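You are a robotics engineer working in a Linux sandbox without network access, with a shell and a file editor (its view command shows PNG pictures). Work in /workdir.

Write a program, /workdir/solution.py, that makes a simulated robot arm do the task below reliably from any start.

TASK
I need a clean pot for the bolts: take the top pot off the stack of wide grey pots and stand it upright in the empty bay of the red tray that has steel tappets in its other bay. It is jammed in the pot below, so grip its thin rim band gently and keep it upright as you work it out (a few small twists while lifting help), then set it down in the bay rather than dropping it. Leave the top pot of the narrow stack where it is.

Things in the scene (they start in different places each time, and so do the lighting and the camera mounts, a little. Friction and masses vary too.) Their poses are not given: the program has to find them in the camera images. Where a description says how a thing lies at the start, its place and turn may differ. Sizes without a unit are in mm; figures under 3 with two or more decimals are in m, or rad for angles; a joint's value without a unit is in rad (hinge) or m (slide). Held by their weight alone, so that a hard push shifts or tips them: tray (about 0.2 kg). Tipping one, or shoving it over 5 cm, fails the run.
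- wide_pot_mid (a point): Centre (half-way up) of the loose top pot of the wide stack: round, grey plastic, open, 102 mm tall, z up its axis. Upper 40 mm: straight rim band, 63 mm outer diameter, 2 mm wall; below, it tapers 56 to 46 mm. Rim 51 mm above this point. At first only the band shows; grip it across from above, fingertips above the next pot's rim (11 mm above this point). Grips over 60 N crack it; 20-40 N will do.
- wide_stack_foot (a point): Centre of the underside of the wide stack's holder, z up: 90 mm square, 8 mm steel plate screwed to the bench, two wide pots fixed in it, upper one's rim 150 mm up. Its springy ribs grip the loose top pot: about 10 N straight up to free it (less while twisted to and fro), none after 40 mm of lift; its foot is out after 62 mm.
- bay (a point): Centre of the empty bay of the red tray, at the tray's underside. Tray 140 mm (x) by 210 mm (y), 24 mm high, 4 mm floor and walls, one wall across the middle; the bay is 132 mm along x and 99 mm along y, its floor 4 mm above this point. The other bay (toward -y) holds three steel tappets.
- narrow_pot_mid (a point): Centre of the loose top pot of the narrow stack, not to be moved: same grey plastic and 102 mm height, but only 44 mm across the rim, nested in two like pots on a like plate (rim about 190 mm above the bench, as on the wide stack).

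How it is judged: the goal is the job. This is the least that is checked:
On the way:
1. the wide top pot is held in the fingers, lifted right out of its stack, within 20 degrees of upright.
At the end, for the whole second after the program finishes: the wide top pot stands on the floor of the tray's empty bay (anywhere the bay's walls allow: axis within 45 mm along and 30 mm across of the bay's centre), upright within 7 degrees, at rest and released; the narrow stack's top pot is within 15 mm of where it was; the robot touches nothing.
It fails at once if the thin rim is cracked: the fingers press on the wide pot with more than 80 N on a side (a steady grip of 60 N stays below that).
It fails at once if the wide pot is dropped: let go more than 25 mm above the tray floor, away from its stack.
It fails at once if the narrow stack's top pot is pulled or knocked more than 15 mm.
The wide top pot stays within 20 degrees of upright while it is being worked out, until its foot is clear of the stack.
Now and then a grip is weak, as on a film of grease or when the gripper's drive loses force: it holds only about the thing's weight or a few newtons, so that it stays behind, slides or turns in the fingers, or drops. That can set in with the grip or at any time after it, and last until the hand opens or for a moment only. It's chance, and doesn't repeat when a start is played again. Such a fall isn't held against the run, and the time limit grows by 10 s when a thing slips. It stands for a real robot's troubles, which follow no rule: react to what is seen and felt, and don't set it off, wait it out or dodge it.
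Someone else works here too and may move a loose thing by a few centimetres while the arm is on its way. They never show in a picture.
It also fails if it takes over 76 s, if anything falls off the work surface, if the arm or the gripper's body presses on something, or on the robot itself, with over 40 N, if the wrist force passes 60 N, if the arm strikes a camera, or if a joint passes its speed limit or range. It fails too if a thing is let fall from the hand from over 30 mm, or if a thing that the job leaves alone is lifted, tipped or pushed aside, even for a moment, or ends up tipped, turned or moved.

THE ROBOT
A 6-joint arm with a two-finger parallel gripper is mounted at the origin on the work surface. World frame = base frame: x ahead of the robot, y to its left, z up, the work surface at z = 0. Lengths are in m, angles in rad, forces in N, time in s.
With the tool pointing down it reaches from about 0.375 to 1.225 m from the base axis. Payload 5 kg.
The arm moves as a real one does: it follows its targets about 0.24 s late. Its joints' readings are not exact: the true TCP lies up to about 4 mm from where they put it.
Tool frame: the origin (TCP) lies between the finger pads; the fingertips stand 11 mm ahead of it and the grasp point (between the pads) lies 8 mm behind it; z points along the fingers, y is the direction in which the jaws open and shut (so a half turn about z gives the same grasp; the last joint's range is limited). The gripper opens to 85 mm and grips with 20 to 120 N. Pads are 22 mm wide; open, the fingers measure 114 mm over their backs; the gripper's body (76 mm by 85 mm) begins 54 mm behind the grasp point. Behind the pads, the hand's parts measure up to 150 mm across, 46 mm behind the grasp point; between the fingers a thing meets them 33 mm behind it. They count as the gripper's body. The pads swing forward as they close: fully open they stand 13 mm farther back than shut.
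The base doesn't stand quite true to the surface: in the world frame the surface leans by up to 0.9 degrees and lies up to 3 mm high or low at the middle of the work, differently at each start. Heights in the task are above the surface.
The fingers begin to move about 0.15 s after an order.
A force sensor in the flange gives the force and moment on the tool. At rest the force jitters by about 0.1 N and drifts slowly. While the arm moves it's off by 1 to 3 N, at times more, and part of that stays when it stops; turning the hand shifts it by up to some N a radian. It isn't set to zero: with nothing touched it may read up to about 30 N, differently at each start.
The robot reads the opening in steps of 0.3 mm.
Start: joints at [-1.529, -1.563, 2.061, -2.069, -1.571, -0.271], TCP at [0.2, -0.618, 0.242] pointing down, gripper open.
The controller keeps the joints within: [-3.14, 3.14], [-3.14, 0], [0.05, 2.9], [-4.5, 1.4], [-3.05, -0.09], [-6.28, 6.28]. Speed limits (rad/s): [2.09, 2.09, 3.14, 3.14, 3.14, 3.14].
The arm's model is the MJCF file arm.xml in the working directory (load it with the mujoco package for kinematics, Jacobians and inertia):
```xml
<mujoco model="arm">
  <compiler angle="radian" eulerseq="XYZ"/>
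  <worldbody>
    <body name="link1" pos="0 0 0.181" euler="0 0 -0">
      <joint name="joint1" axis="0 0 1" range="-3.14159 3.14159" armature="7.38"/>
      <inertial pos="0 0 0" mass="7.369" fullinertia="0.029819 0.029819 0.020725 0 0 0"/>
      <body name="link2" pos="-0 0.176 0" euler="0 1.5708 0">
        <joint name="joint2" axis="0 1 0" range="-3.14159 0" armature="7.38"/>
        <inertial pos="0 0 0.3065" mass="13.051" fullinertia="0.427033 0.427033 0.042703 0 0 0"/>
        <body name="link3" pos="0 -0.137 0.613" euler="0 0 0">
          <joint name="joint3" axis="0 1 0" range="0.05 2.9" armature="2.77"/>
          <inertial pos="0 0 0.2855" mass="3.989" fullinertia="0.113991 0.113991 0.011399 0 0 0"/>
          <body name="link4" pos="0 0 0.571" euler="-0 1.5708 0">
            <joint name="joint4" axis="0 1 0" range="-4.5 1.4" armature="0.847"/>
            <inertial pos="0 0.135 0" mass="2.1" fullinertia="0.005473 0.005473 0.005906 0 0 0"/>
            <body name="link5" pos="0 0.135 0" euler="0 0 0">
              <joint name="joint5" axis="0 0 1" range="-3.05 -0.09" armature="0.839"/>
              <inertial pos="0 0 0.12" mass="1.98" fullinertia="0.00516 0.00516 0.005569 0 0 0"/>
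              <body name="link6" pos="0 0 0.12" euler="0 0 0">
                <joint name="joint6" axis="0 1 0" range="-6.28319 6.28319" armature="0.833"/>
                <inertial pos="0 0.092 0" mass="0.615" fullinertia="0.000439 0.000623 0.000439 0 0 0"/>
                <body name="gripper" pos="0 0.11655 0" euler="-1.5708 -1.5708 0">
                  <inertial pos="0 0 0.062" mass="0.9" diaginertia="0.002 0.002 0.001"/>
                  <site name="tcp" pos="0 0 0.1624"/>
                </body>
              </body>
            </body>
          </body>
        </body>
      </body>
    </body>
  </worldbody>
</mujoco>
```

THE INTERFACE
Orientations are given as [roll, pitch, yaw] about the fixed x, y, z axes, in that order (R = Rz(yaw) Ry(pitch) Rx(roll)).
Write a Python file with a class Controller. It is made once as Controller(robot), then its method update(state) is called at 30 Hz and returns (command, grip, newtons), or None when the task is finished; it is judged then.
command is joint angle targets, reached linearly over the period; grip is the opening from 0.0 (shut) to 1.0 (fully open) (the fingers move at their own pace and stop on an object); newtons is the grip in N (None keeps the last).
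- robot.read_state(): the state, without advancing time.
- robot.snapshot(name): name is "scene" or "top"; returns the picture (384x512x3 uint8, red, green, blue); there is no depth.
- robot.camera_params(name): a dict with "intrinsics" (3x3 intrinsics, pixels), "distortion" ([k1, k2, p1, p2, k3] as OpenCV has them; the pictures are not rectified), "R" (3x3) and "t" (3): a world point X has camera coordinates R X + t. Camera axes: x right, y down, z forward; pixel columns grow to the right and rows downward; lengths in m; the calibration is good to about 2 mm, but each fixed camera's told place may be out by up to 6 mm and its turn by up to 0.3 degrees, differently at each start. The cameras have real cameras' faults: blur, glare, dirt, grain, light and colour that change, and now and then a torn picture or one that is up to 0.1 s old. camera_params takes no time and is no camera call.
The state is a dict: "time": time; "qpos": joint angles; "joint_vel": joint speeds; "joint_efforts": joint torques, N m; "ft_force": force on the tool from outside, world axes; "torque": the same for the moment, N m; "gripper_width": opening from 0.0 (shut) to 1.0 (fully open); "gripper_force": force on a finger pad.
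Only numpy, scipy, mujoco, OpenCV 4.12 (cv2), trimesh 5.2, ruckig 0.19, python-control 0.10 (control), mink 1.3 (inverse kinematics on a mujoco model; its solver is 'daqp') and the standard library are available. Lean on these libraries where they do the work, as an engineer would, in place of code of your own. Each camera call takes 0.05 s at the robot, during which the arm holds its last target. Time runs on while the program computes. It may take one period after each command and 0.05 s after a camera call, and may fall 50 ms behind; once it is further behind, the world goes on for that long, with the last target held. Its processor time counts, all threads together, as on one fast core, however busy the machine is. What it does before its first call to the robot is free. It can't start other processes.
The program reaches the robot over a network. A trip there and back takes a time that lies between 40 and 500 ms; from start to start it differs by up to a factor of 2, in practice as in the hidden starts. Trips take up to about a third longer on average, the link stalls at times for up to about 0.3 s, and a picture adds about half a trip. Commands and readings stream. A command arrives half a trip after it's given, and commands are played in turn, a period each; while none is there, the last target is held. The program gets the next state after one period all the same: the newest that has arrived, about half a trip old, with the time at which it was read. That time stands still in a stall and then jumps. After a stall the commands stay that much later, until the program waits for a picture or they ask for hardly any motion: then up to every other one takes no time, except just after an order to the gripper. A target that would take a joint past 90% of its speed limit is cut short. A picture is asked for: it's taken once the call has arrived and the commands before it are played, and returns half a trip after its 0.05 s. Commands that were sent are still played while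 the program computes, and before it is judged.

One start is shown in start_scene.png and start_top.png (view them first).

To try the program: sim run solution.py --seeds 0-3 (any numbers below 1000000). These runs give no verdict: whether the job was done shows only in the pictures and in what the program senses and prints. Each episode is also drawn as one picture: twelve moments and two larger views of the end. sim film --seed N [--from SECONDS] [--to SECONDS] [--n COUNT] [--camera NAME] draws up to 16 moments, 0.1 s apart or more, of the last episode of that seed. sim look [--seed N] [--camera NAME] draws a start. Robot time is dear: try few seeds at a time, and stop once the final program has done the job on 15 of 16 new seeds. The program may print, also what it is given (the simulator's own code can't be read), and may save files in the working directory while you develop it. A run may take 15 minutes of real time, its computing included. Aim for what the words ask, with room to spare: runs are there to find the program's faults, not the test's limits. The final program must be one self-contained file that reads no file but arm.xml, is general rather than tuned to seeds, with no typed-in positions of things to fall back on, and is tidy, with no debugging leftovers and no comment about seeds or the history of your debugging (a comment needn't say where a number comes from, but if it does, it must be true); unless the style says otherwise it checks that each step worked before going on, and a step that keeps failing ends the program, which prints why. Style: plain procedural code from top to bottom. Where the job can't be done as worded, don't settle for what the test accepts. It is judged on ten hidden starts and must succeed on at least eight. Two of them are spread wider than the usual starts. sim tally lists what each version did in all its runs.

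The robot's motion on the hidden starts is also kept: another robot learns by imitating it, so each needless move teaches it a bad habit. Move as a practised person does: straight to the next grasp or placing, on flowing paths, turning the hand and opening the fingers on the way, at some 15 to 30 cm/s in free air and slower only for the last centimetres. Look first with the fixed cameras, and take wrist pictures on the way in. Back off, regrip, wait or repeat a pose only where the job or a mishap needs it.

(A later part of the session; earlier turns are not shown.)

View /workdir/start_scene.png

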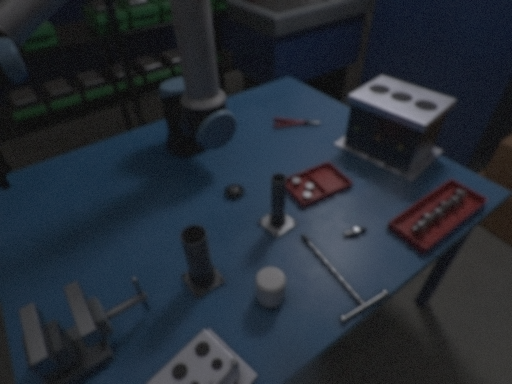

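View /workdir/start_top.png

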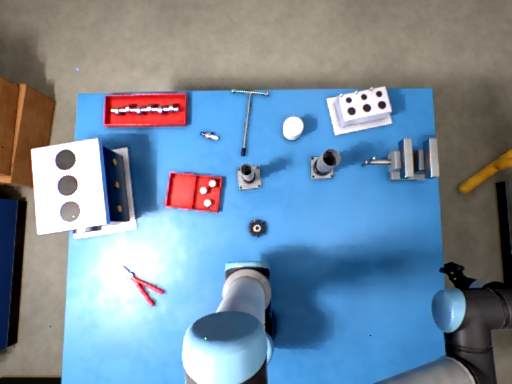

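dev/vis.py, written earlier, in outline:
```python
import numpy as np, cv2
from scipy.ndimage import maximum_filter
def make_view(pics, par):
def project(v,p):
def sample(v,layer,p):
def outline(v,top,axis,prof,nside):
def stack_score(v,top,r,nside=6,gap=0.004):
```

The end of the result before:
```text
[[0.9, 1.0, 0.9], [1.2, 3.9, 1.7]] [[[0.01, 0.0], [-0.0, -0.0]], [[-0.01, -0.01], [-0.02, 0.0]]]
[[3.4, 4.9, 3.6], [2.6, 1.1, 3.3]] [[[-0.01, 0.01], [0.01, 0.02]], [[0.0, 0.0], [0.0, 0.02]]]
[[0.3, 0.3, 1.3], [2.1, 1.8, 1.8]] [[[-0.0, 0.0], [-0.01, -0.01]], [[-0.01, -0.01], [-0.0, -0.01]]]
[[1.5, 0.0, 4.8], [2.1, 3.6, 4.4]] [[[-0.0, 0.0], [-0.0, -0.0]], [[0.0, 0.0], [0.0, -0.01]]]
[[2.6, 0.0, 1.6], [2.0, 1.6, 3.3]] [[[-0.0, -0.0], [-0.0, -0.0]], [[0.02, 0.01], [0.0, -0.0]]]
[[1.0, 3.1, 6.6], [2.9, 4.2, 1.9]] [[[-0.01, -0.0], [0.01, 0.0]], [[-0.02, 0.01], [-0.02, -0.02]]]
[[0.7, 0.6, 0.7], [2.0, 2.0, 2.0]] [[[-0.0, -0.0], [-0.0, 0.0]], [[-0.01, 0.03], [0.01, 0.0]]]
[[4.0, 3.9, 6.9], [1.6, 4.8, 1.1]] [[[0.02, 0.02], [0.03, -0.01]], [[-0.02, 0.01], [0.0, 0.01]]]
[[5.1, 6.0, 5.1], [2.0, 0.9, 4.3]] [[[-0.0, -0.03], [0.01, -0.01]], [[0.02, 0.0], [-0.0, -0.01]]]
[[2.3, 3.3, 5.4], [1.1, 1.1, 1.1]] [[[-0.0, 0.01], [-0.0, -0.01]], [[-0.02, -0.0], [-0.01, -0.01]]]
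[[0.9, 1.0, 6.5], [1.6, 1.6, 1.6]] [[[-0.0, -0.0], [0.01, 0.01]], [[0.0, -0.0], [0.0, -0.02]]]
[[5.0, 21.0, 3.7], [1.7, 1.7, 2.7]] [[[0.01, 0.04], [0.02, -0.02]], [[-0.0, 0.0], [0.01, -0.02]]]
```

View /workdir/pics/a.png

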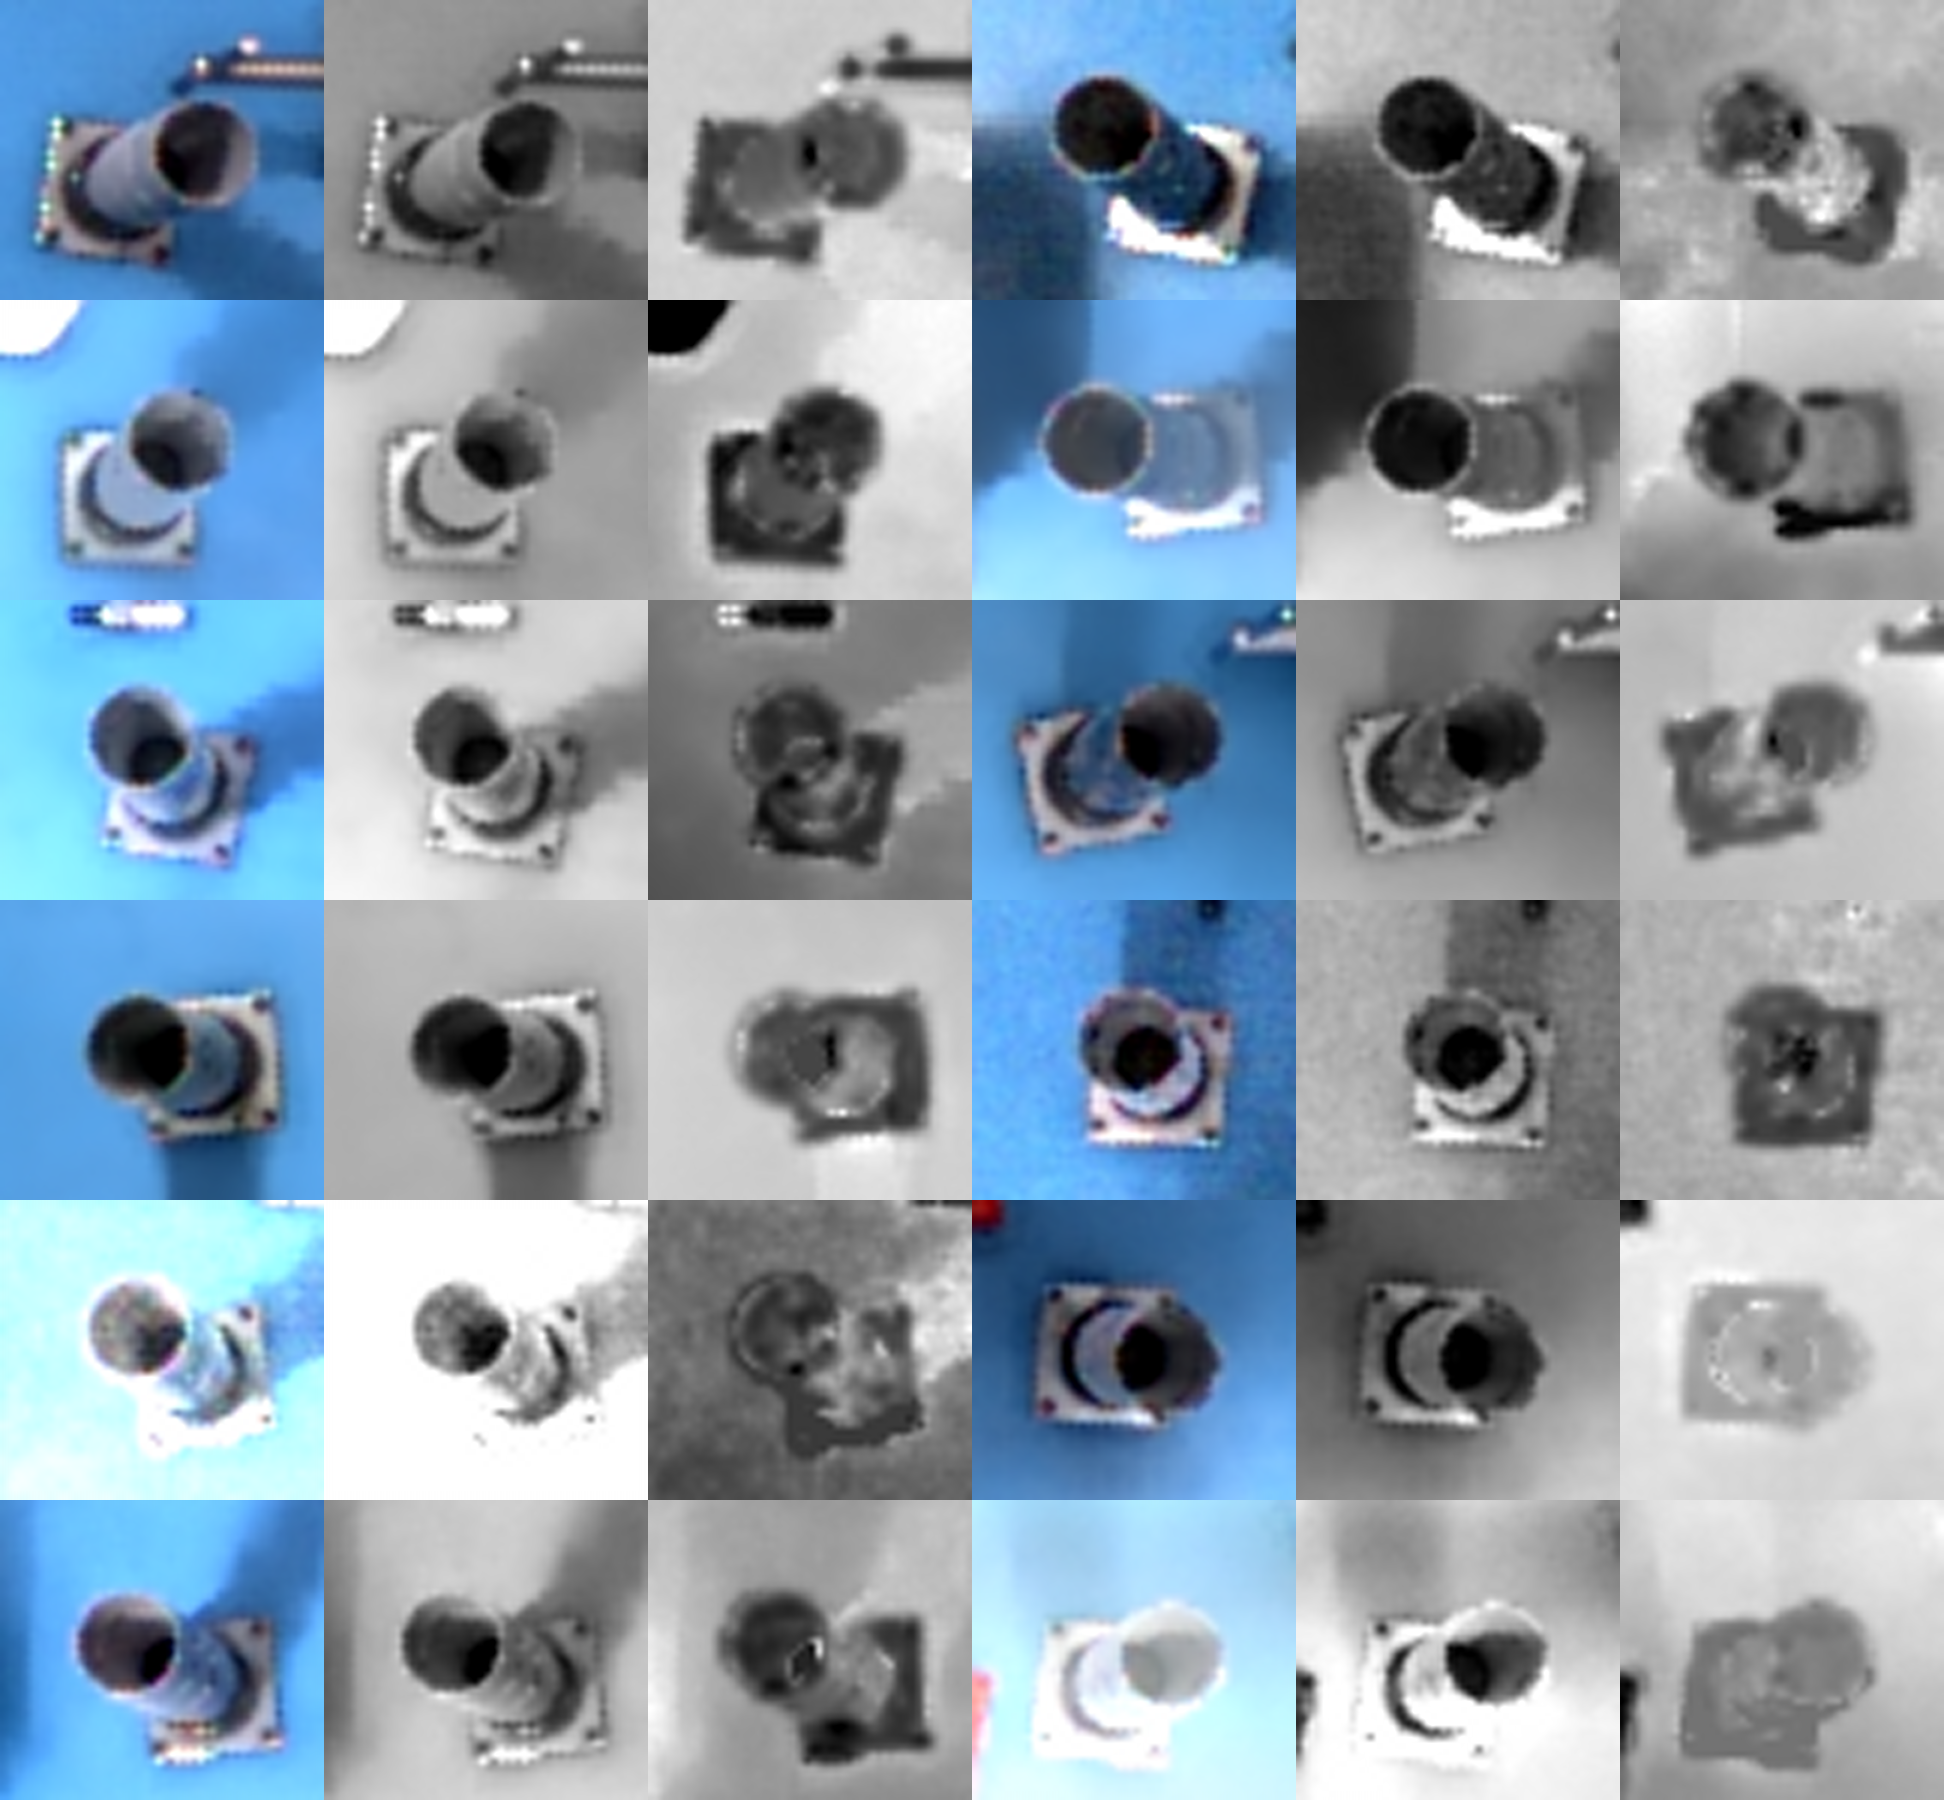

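```bash
cd /workdir; cat > dev/vis.py <<'E'
import numpy as np, cv2
from scipy.ndimage import maximum_filter
STACK_TOP=0.190
WIDE_R,NARROW_R=0.0315,0.022
TRAY_HALF=np.array([0.070,0.105]); TRAY_H=0.024
UP=np.array([0.,0,1])
def make_view(pictures, params):
    K, R, t = (np.array(params[k]) for k in ("intrinsics", "R", "t"))
    rgb = cv2.undistort(np.mean(pictures, 0).astype(np.float32), K, np.array(params["distortion"]))
    r, g, b = cv2.split(cv2.GaussianBlur(rgb, (0, 0), 0.7))
    dark = 0.2 * np.median(b)
    return dict(P=K @ np.c_[R, t], eye=-R.T @ t, rgb=rgb,
                shade=np.log(0.5 * (b + g) + dark), blue=np.log((b + dark) / (r + dark)),
                red=np.clip((r - np.maximum(g, b)) / (r + dark) / 0.2, 0, 1))
def project(view, points):
    h = points @ view["P"][:, :3].T + view["P"][:, 3]
    return h[..., :2] / h[..., 2:]
def sample(view, layer, points):
    uv = project(view, points).astype(np.float32)
    return cv2.remap(view[layer], uv, None, cv2.INTER_LINEAR, borderMode=cv2.BORDER_REPLICATE)
def grid(centre, half, step, z):
    xs, ys = (c + np.arange(-h, h + step / 2, step) for c, h in zip(centre, half))
    x, y = np.meshgrid(xs, ys, indexing="ij")
    return np.stack([x, y, np.full_like(x, z)], -1)
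def mouth_map(view, plane, radius):
    step = plane[1, 0, 0] - plane[0, 0, 0]
    slopes = np.array(np.gradient(sample(view, "shade", plane), step))
    slopes /= np.sqrt((slopes ** 2).sum(0) + 15.0 ** 2)
    n = int(radius / step) + 3
    offsets = np.mgrid[-n:n + 1, -n:n + 1] * step
    distance = np.hypot(*offsets) + 1e-9
    ring = np.exp(-0.5 * ((distance - radius + 0.003) / 0.0012) ** 2)
    return sum(cv2.filter2D(s, -1, o / distance * ring / ring.sum()) for s, o in zip(slopes, offsets))
def outline(view, rims, radius):
    away = (rims - view["eye"]) * [1, 1, 0]
    away /= np.linalg.norm(away, axis=1, keepdims=True)
    side = np.cross(UP, away)
    depth = np.linspace(0.005, 0.115, 10)
    arc = np.linspace(-1.2, 1.2, 8)
    angle = np.r_[0 * depth + np.pi / 2, 0 * depth - np.pi / 2, arc][:, None]
    normals = np.cos(angle) * away[:, None] + np.sin(angle) * side[:, None]
    return rims[:, None] - np.r_[depth, depth, 0 * arc][:, None] * UP + radius * normals, normals
def outline_score(view, rims, radius):
    points, normals = outline(view, rims, radius-0.001)
    outer, inner = points + 0.003 * normals, points - 0.003 * normals
    steps = [np.maximum(sample(view, k, outer) - sample(view, k, inner), 0) for k in ("shade", "blue")]
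    return np.tanh(np.hypot(*steps) / 0.25).mean(1)
def cands(views,radius):
    plane=grid((0.62,0),(0.36,0.62),0.002,STACK_TOP)
    m=mouth_map(views[0],plane,radius)
    pk=np.argwhere(m==maximum_filter(m,15)); pk=pk[np.argsort(-m[tuple(pk.T)])[:12]]
    out=[]
    for i,j in pk:
        near=grid(plane[i,j,:2],(0.021,0.021),0.003,STACK_TOP).reshape(-1,3)
        s=outline_score(views[1],near,radius)
        out.append((m[i,j]+s.max(),m[i,j],s.max(),plane[i,j],near[s.argmax()]))
    return sorted(out,key=lambda c:-c[0])
E
cat > dev/v1.py <<'E'
import sys;sys.path.insert(0,'dev')
from vis import *
import pickle,glob,time
fs=sorted(glob.glob('data/c*.pkl'));D=[pickle.load(open(f,'rb')) for f in fs]
tiles=[]
for d in D:
    t0=time.time()
    V=[make_view(d[n][:1],d[n+'_p']) for n in('top','scene')]
    for r in (WIDE_R,NARROW_R):
        C=cands(V,r)
        print(r,[(c[3][:2].round(3).tolist(),round(float(c[1]),2),round(float(c[2]),2)) for c in C[:3]])
        c=C[0][3][:2]; s=''
        for n in('top','scene'):
            for k in range(3):
                v=make_view(d[n][k:k+1],d[n+'_p'])
                if n=='top':
                    F=grid(c,(0.04,0.04),0.001,STACK_TOP); p=F.reshape(-1,3)[mouth_map(v,F,r).argmax()]
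                    a=np.linspace(0,6.28,20); pts=p+r*np.c_[np.cos(a),np.sin(a),0*a]
                else:
                    F=grid(c,(0.022,0.022),0.001,STACK_TOP).reshape(-1,3);p=F[outline_score(v,F,r).argmax()]
                    pts=outline(v,p[None],r)[0][0]
                s+=str(((p[:2]-c)*1e3).round(1))
            s+=' | '
            uv=project(v,pts); m=project(v,np.r_[p[:2],0.11]).astype(int)
            im=v['rgb'][m[1]-40:m[1]+40,m[0]-30:m[0]+30]; im=cv2.resize(np.clip(im*130/im.mean(),0,255).astype('u1'),None,fx=4,fy=4,interpolation=cv2.INTER_CUBIC)
            for q in uv: cv2.circle(im,tuple(((q-m+[30.5,40.5])*4-.5).round().astype(int)),1,(255,255,0),-1)
            tiles.append(im)
        print('      ',s)
    print(time.time()-t0)
cv2.imwrite('pics/a.png',np.vstack([np.hstack(tiles[i:i+8]) for i in range(0,len(tiles),8)])[:,:,::-1])
E
python dev/v1.py
```

View /workdir/pics/a.png

```text
0.0315 [([0.55, -0.4], 0.89, 0.74), ([0.558, -0.046], 0.72, 0.39), ([0.42, 0.472], 0.7, 0.33)]
       [-1.  0.][-1. -1.][-1. -1.] | [6. 1.][6. 1.][6. 1.] | 
0.022 [([0.578, -0.048], 0.98, 0.72), ([0.548, -0.396], 0.86, 0.57), ([0.418, 0.464], 0.79, 0.35)]
       [1. 0.][1. 0.][1. 0.] | [12. -3.][11. -3.][11. -3.] | 
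0.23756909370422363
0.0315 [([0.626, 0.33], 0.98, 0.36), ([0.636, 0.506], 0.68, 0.42), ([0.43, -0.232], 0.65, 0.42)]
       [0. 0.][0. 0.][0. 0.] | [ 0. -8.][-2. -3.][ 2. -9.] | 
0.022 [([0.436, -0.252], 0.97, 0.71), ([0.424, 0.474], 0.79, 0.46), ([0.652, 0.514], 0.78, 0.39)]
       [ 1. -1.][1. 0.][ 1. -1.] | [ 9. -1.][ 9. -1.][ 8. -1.] | 
0.25259923934936523
0.0315 [([0.576, -0.236], 0.87, 0.64), ([0.556, 0.034], 0.62, 0.42), ([0.418, 0.482], 0.62, 0.41)]
       [0. 0.][0. 0.][0. 0.] | [ 18. -17.][ 19. -18.][ 19. -18.] | 
0.022 [([0.58, 0.046], 0.92, 0.54), ([0.572, -0.23], 0.92, 0.46), ([0.648, 0.0], 0.62, 0.57)]
       [ 0. -1.][ 0. -1.][ 0. -1.] | [ 16. -22.][ 16. -22.][ 17. -22.] | 
0.23450422286987305
0.0315 [([0.456, 0.32], 0.95, 0.7), ([0.38, -0.002], 0.94, 0.08), ([0.832, 0.248], 0.65, 0.36)]
       [0. 0.][0. 0.][0. 0.] | [-15.   5.][-15.   5.][-15.   5.] | 
0.022 [([0.572, 0.0], 0.86, 0.74), ([0.448, 0.316], 0.68, 0.55), ([0.792, -0.408], 0.85, 0.29)]
       [0. 0.][0. 0.][0. 0.] | [-11.   0.][-11.   1.][-12.   1.] | 
0.21651697158813477
0.0315 [([0.588, 0.128], 0.93, 0.65), ([0.558, 0.106], 0.64, 0.52), ([0.418, 0.0], 0.95, 0.05)]
       [-1. -1.][-1. -1.][-1. -1.] | [  5. -11.][  5. -11.][  7. -12.] | 
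0.022 [([0.44, 0.232], 0.96, 0.71), ([0.58, 0.118], 0.87, 0.62), ([0.432, 0.188], 0.62, 0.6)]
       [0. 0.][0. 0.][0. 0.] | [-5. -3.][-1. -6.][-3. -4.] | 
0.22825241088867188
0.0315 [([0.534, -0.352], 0.96, 0.92), ([0.35, -0.024], 0.97, 0.17), ([0.83, 0.258], 0.67, 0.35)]
       [1. 0.][1. 0.][1. 0.] | [-2. -5.][-3. -4.][-4. -4.] | 
0.022 [([0.484, 0.294], 0.95, 0.68), ([0.53, -0.34], 0.86, 0.72), ([0.418, 0.47], 0.73, 0.5)]
       [ 0. -1.][ 0. -1.][ 0. -1.] | [-4. -6.][-6. -4.][-4. -6.] | 
0.23116660118103027
0.0315 [([0.42, 0.238], 0.97, 0.57), ([0.41, 0.2], 0.71, 0.41), ([0.354, -0.028], 0.95, 0.13)]
       [0. 0.][0. 0.][1. 0.] | [2. 1.][-2.  6.][-7.  9.] | 
0.022 [([0.604, 0.04], 0.98, 0.64), ([0.414, 0.228], 0.93, 0.44), ([0.562, 0.026], 0.78, 0.27)]
       [ 1. -1.][ 1. -1.][ 1. -1.] | [ 5. -2.][2. 0.][ 4. -3.] | 
0.2290198802947998
0.0315 [([0.528, 0.07], 0.93, 0.74), ([0.508, 0.052], 0.68, 0.72), ([0.83, 0.328], 0.74, 0.32)]
       [ 0. -1.][ 0. -1.][ 0. -1.] | [ 5. -3.][ 6. -3.][ 7. -4.] | 
0.022 [([0.52, 0.06], 0.96, 0.64), ([0.56, 0.326], 0.95, 0.4), ([0.416, 0.458], 0.73, 0.4)]
       [1. 0.][1. 0.][1. 0.] | [ 8. 13.][ 7. 13.][ 7. 13.] | 
0.24121689796447754
0.0315 [([0.582, 0.23], 0.87, 0.71), ([0.386, -0.036], 0.91, 0.04), ([0.826, 0.246], 0.63, 0.32)]
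       [-1.  1.][-1.  0.][-1.  1.] | [ -2. -10.][ -2. -10.][ -2. -10.] | 
0.022 [([0.618, 0.0], 0.91, 0.84), ([0.58, 0.22], 0.79, 0.63), ([0.428, 0.468], 0.62, 0.54)]
       [0. 0.][ 0. -1.][1. 0.] | [-3. -7.][-3. -7.][-3. -7.] | 
0.23450422286987305
0.0315 [([0.372, -0.256], 0.94, 0.71), ([0.376, -0.222], 0.71, 0.49), ([0.54, -0.124], 0.73, 0.41)]
       [0. 0.][0. 0.][0. 0.] | [20. -1.][20. -1.][20. -1.] | 
0.022 [([0.374, -0.242], 0.94, 0.61), ([0.538, 0.298], 0.92, 0.44), ([0.42, 0.462], 0.78, 0.37)]
       [ 0. -1.][ 0. -1.][ 0. -1.] | [  8. -12.][  8. -12.][  8. -12.] | 
0.24034547805786133
0.0315 [([0.576, 0.308], 0.94, 0.53), ([0.604, -0.024], 0.64, 0.42), ([0.828, 0.248], 0.71, 0.3)]
       [0. 1.][0. 1.][0. 1.] | [12. -5.][11. -4.][7. 2.] | 
0.022 [([0.626, -0.022], 0.92, 0.86), ([0.64, -0.064], 0.63, 0.75), ([0.572, 0.302], 0.84, 0.45)]
       [-1.  0.][-1.  0.][-1.  0.] | [8. 1.][9. 0.][8. 1.] | 
0.2501492500305176
0.0315 [([0.498, -0.308], 0.76, 0.84), ([0.584, -0.586], 0.53, 0.42), ([0.816, 0.25], 0.59, 0.31)]
       [1. 0.][3. 1.][1. 0.] | [13. -6.][12. -6.][10. -6.] | 
0.022 [([0.496, -0.298], 0.72, 0.68), ([0.416, 0.346], 0.6, 0.66), ([0.516, -0.046], 0.53, 0.46)]
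       [1. 1.][-2.  0.][1. 1.] | [ 2. -9.][  5. -11.][  5. -12.] | 
0.2379002571105957
```

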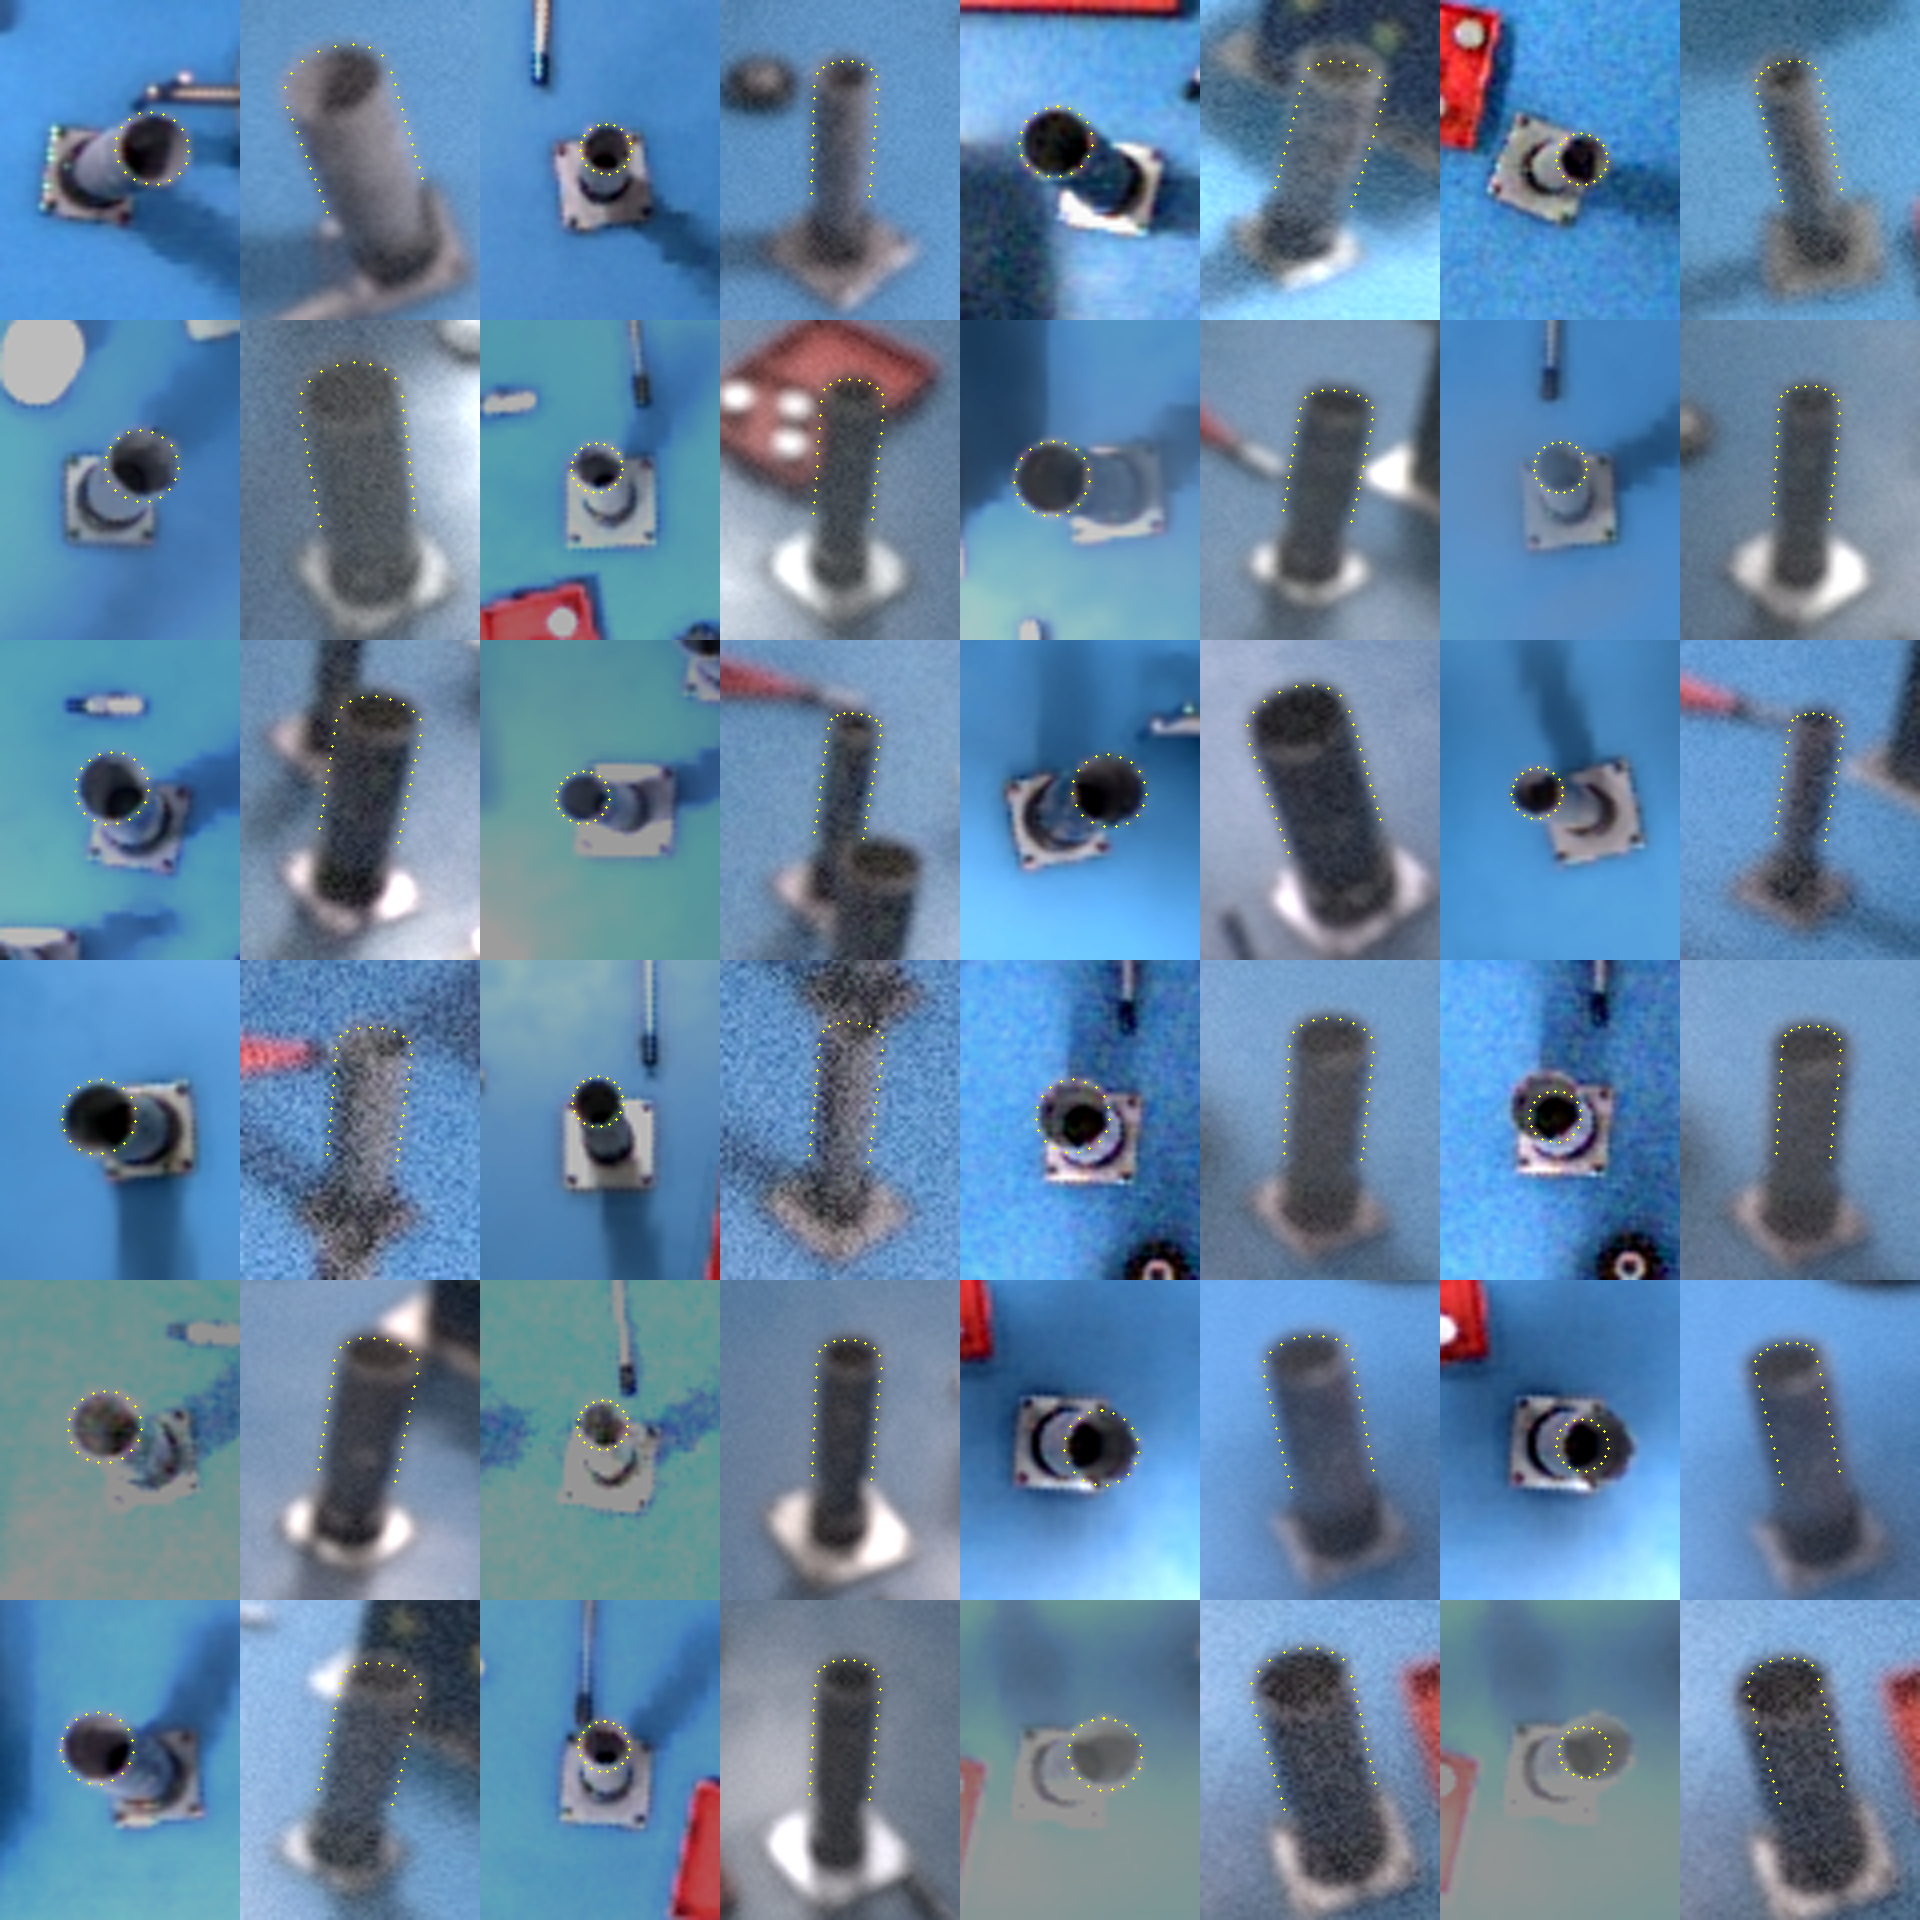

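```bash
cd /workdir; cat >> dev/vis.py <<'E'

def rot2(a): return np.array([[np.cos(a),-np.sin(a)],[np.sin(a),np.cos(a)]])
def tray_template(yaw, step):
    n = int(0.16 / step)
    local = np.moveaxis(np.mgrid[-n:n + 1, -n:n + 1] * step, 0, -1) @ rot2(yaw)
    outside = (np.abs(local) - TRAY_HALF).max(-1) - 0.003
    weight = -np.tanh(outside / 0.004) * (np.abs(outside) < 0.025)
    return (weight / weight[weight > 0].sum()).astype(np.float32)
def tray_search(views, centre, half, step, yaws):
    plane = grid(centre, np.add(half, 0.16), step, TRAY_H / 2)
    red = np.mean([sample(v, "red", plane) for v in views], 0)
    best = (-np.inf,)
    for yaw in yaws:
        template = tray_template(yaw, step)
        fit = cv2.matchTemplate(red, template, cv2.TM_CCORR)
        i, j = np.unravel_index(fit.argmax(), fit.shape)
        n = len(template) // 2
        if fit[i, j] > best[0]:
            best = (fit[i, j], plane[i + n, j + n, :2], yaw)
    return best
def bayfill(views,c,yaw):
    out=[]
    for sign in (1,-1):
        p=grid((0,sign*0.0515),(0.056,0.04),0.004,0.018); p[...,:2]=p[...,:2]@rot2(yaw).T+c
        out.append(1-np.max([sample(v,'red',p) for v in views],0).mean())
    return out
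E
cat > dev/v3.py <<'E'
import sys;sys.path.insert(0,'dev')
from vis import *
import pickle,glob,time
fs=sorted(glob.glob('data/c*.pkl'));D=[pickle.load(open(f,'rb')) for f in fs]
tiles=[]
for d in D:
    V=[make_view(d[n][:1],d[n+'_p']) for n in('top','scene')]
    t0=time.time()
    s,c,y=tray_search(V,(0.62,0),(0.36,0.62),0.006,np.radians(np.arange(-90,90,7.5)))
    R=[tray_search(vv,c,(0.02,0.02),0.002,y+np.radians(np.arange(-8,9,2))) for vv in (V,V[:1],V[1:])]
    print(round(s,2),c.round(3),[(round(float(r[0]),2),((r[1]-c)*1e3).round(),round(np.degrees(r[2]))) for r in R],np.round(bayfill(V,R[0][1],R[0][2]),2),round(time.time()-t0,2))
    for v in V:
        G=grid(c,(0.15,0.15),0.001,0.012); tiles.append(sample(v,'red',G)*255)
cv2.imwrite('pics/a.png',np.vstack([np.hstack(tiles[i:i+6]) for i in range(0,len(tiles),6)]))
import mujoco
m=mujoco.MjModel.from_xml_path('arm.xml');dd=mujoco.MjData(m);dd.qpos[:]=D[0]['state']['qpos'];mujoco.mj_forward(m,dd);print(dd.site_xpos,dd.site_xmat.reshape(3,3))
E
python dev/v3.py
```

View /workdir/pics/a.png

```text
0.83 [0.49 0.33] [(0.87, array([2., 2.]), 4), (0.93, array([4., 0.]), 2), (0.83, array([2., 6.]), 4)] [0. 0.] 0.09
0.85 [ 0.544 -0.09 ] [(0.87, array([-2.,  2.]), -11), (0.96, array([ 2., -2.]), -11), (0.95, array([-6.,  6.]), -11)] [0.   0.01] 0.09
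0.79 [0.406 0.156] [(0.81, array([0., 0.]), 13), (0.94, array([0., 4.]), 13), (0.73, array([ 0., -4.]), 11)] [0.   0.13] 0.09
0.76 [ 0.43  -0.336] [(0.76, array([0., 0.]), -13), (0.95, array([6., 0.]), -15), (0.88, array([-12.,   2.]), -13)] [0. 0.] 0.09
0.89 [ 0.472 -0.234] [(0.92, array([-2.,  2.]), -6), (0.91, array([-2.,  4.]), -6), (0.93, array([-2.,  0.]), -6)] [0.   0.01] 0.09
0.78 [0.484 0.018] [(0.79, array([2., 0.]), 9), (0.95, array([10., -2.]), 9), (0.91, array([-8.,  0.]), 9)] [0.   0.01] 0.09
0.84 [ 0.502 -0.168] [(0.84, array([0., 0.]), -7), (0.96, array([ 2., -4.]), -7), (0.87, array([-8.,  6.]), -7)] [0. 0.] 0.08
0.88 [ 0.46  -0.336] [(0.9, array([ 0., -2.]), -4), (0.96, array([ 2., -4.]), -4), (0.88, array([-2.,  0.]), -4)] [0.   0.06] 0.08
0.79 [ 0.454 -0.264] [(0.8, array([-2.,  2.]), 7), (0.92, array([ 6., -2.]), 7), (0.94, array([-10.,   4.]), 7)] [0.   0.01] 0.08
0.92 [ 0.514 -0.072] [(0.93, array([0., 2.]), 7), (0.96, array([-2.,  2.]), 7), (0.94, array([2., 4.]), 7)] [0.   0.05] 0.09
0.88 [ 0.538 -0.204] [(0.9, array([0., 2.]), -9), (0.95, array([ 0., -2.]), -9), (0.91, array([-2.,  6.]), -9)] [0.   0.07] 0.08
0.69 [ 0.466 -0.114] [(0.71, array([ 2., -2.]), -13), (0.5, array([ 0., -2.]), -13), (0.93, array([ 4., -4.]), -13)] [0.   0.04] 0.08
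[[ 0.20001793 -0.61847955  0.24234315]] [[ 3.07725443e-01 -9.51475198e-01  1.25487784e-06]
 [-9.51475193e-01 -3.07725441e-01 -9.67939385e-05]
 [ 9.24831896e-05  2.85919724e-05 -9.99999995e-01]]
[ WARN:0@1.440] global loadsave.cpp:1063 imwrite_ Unsupported depth image for selected encoder is fallbacked to CV_8U.
```

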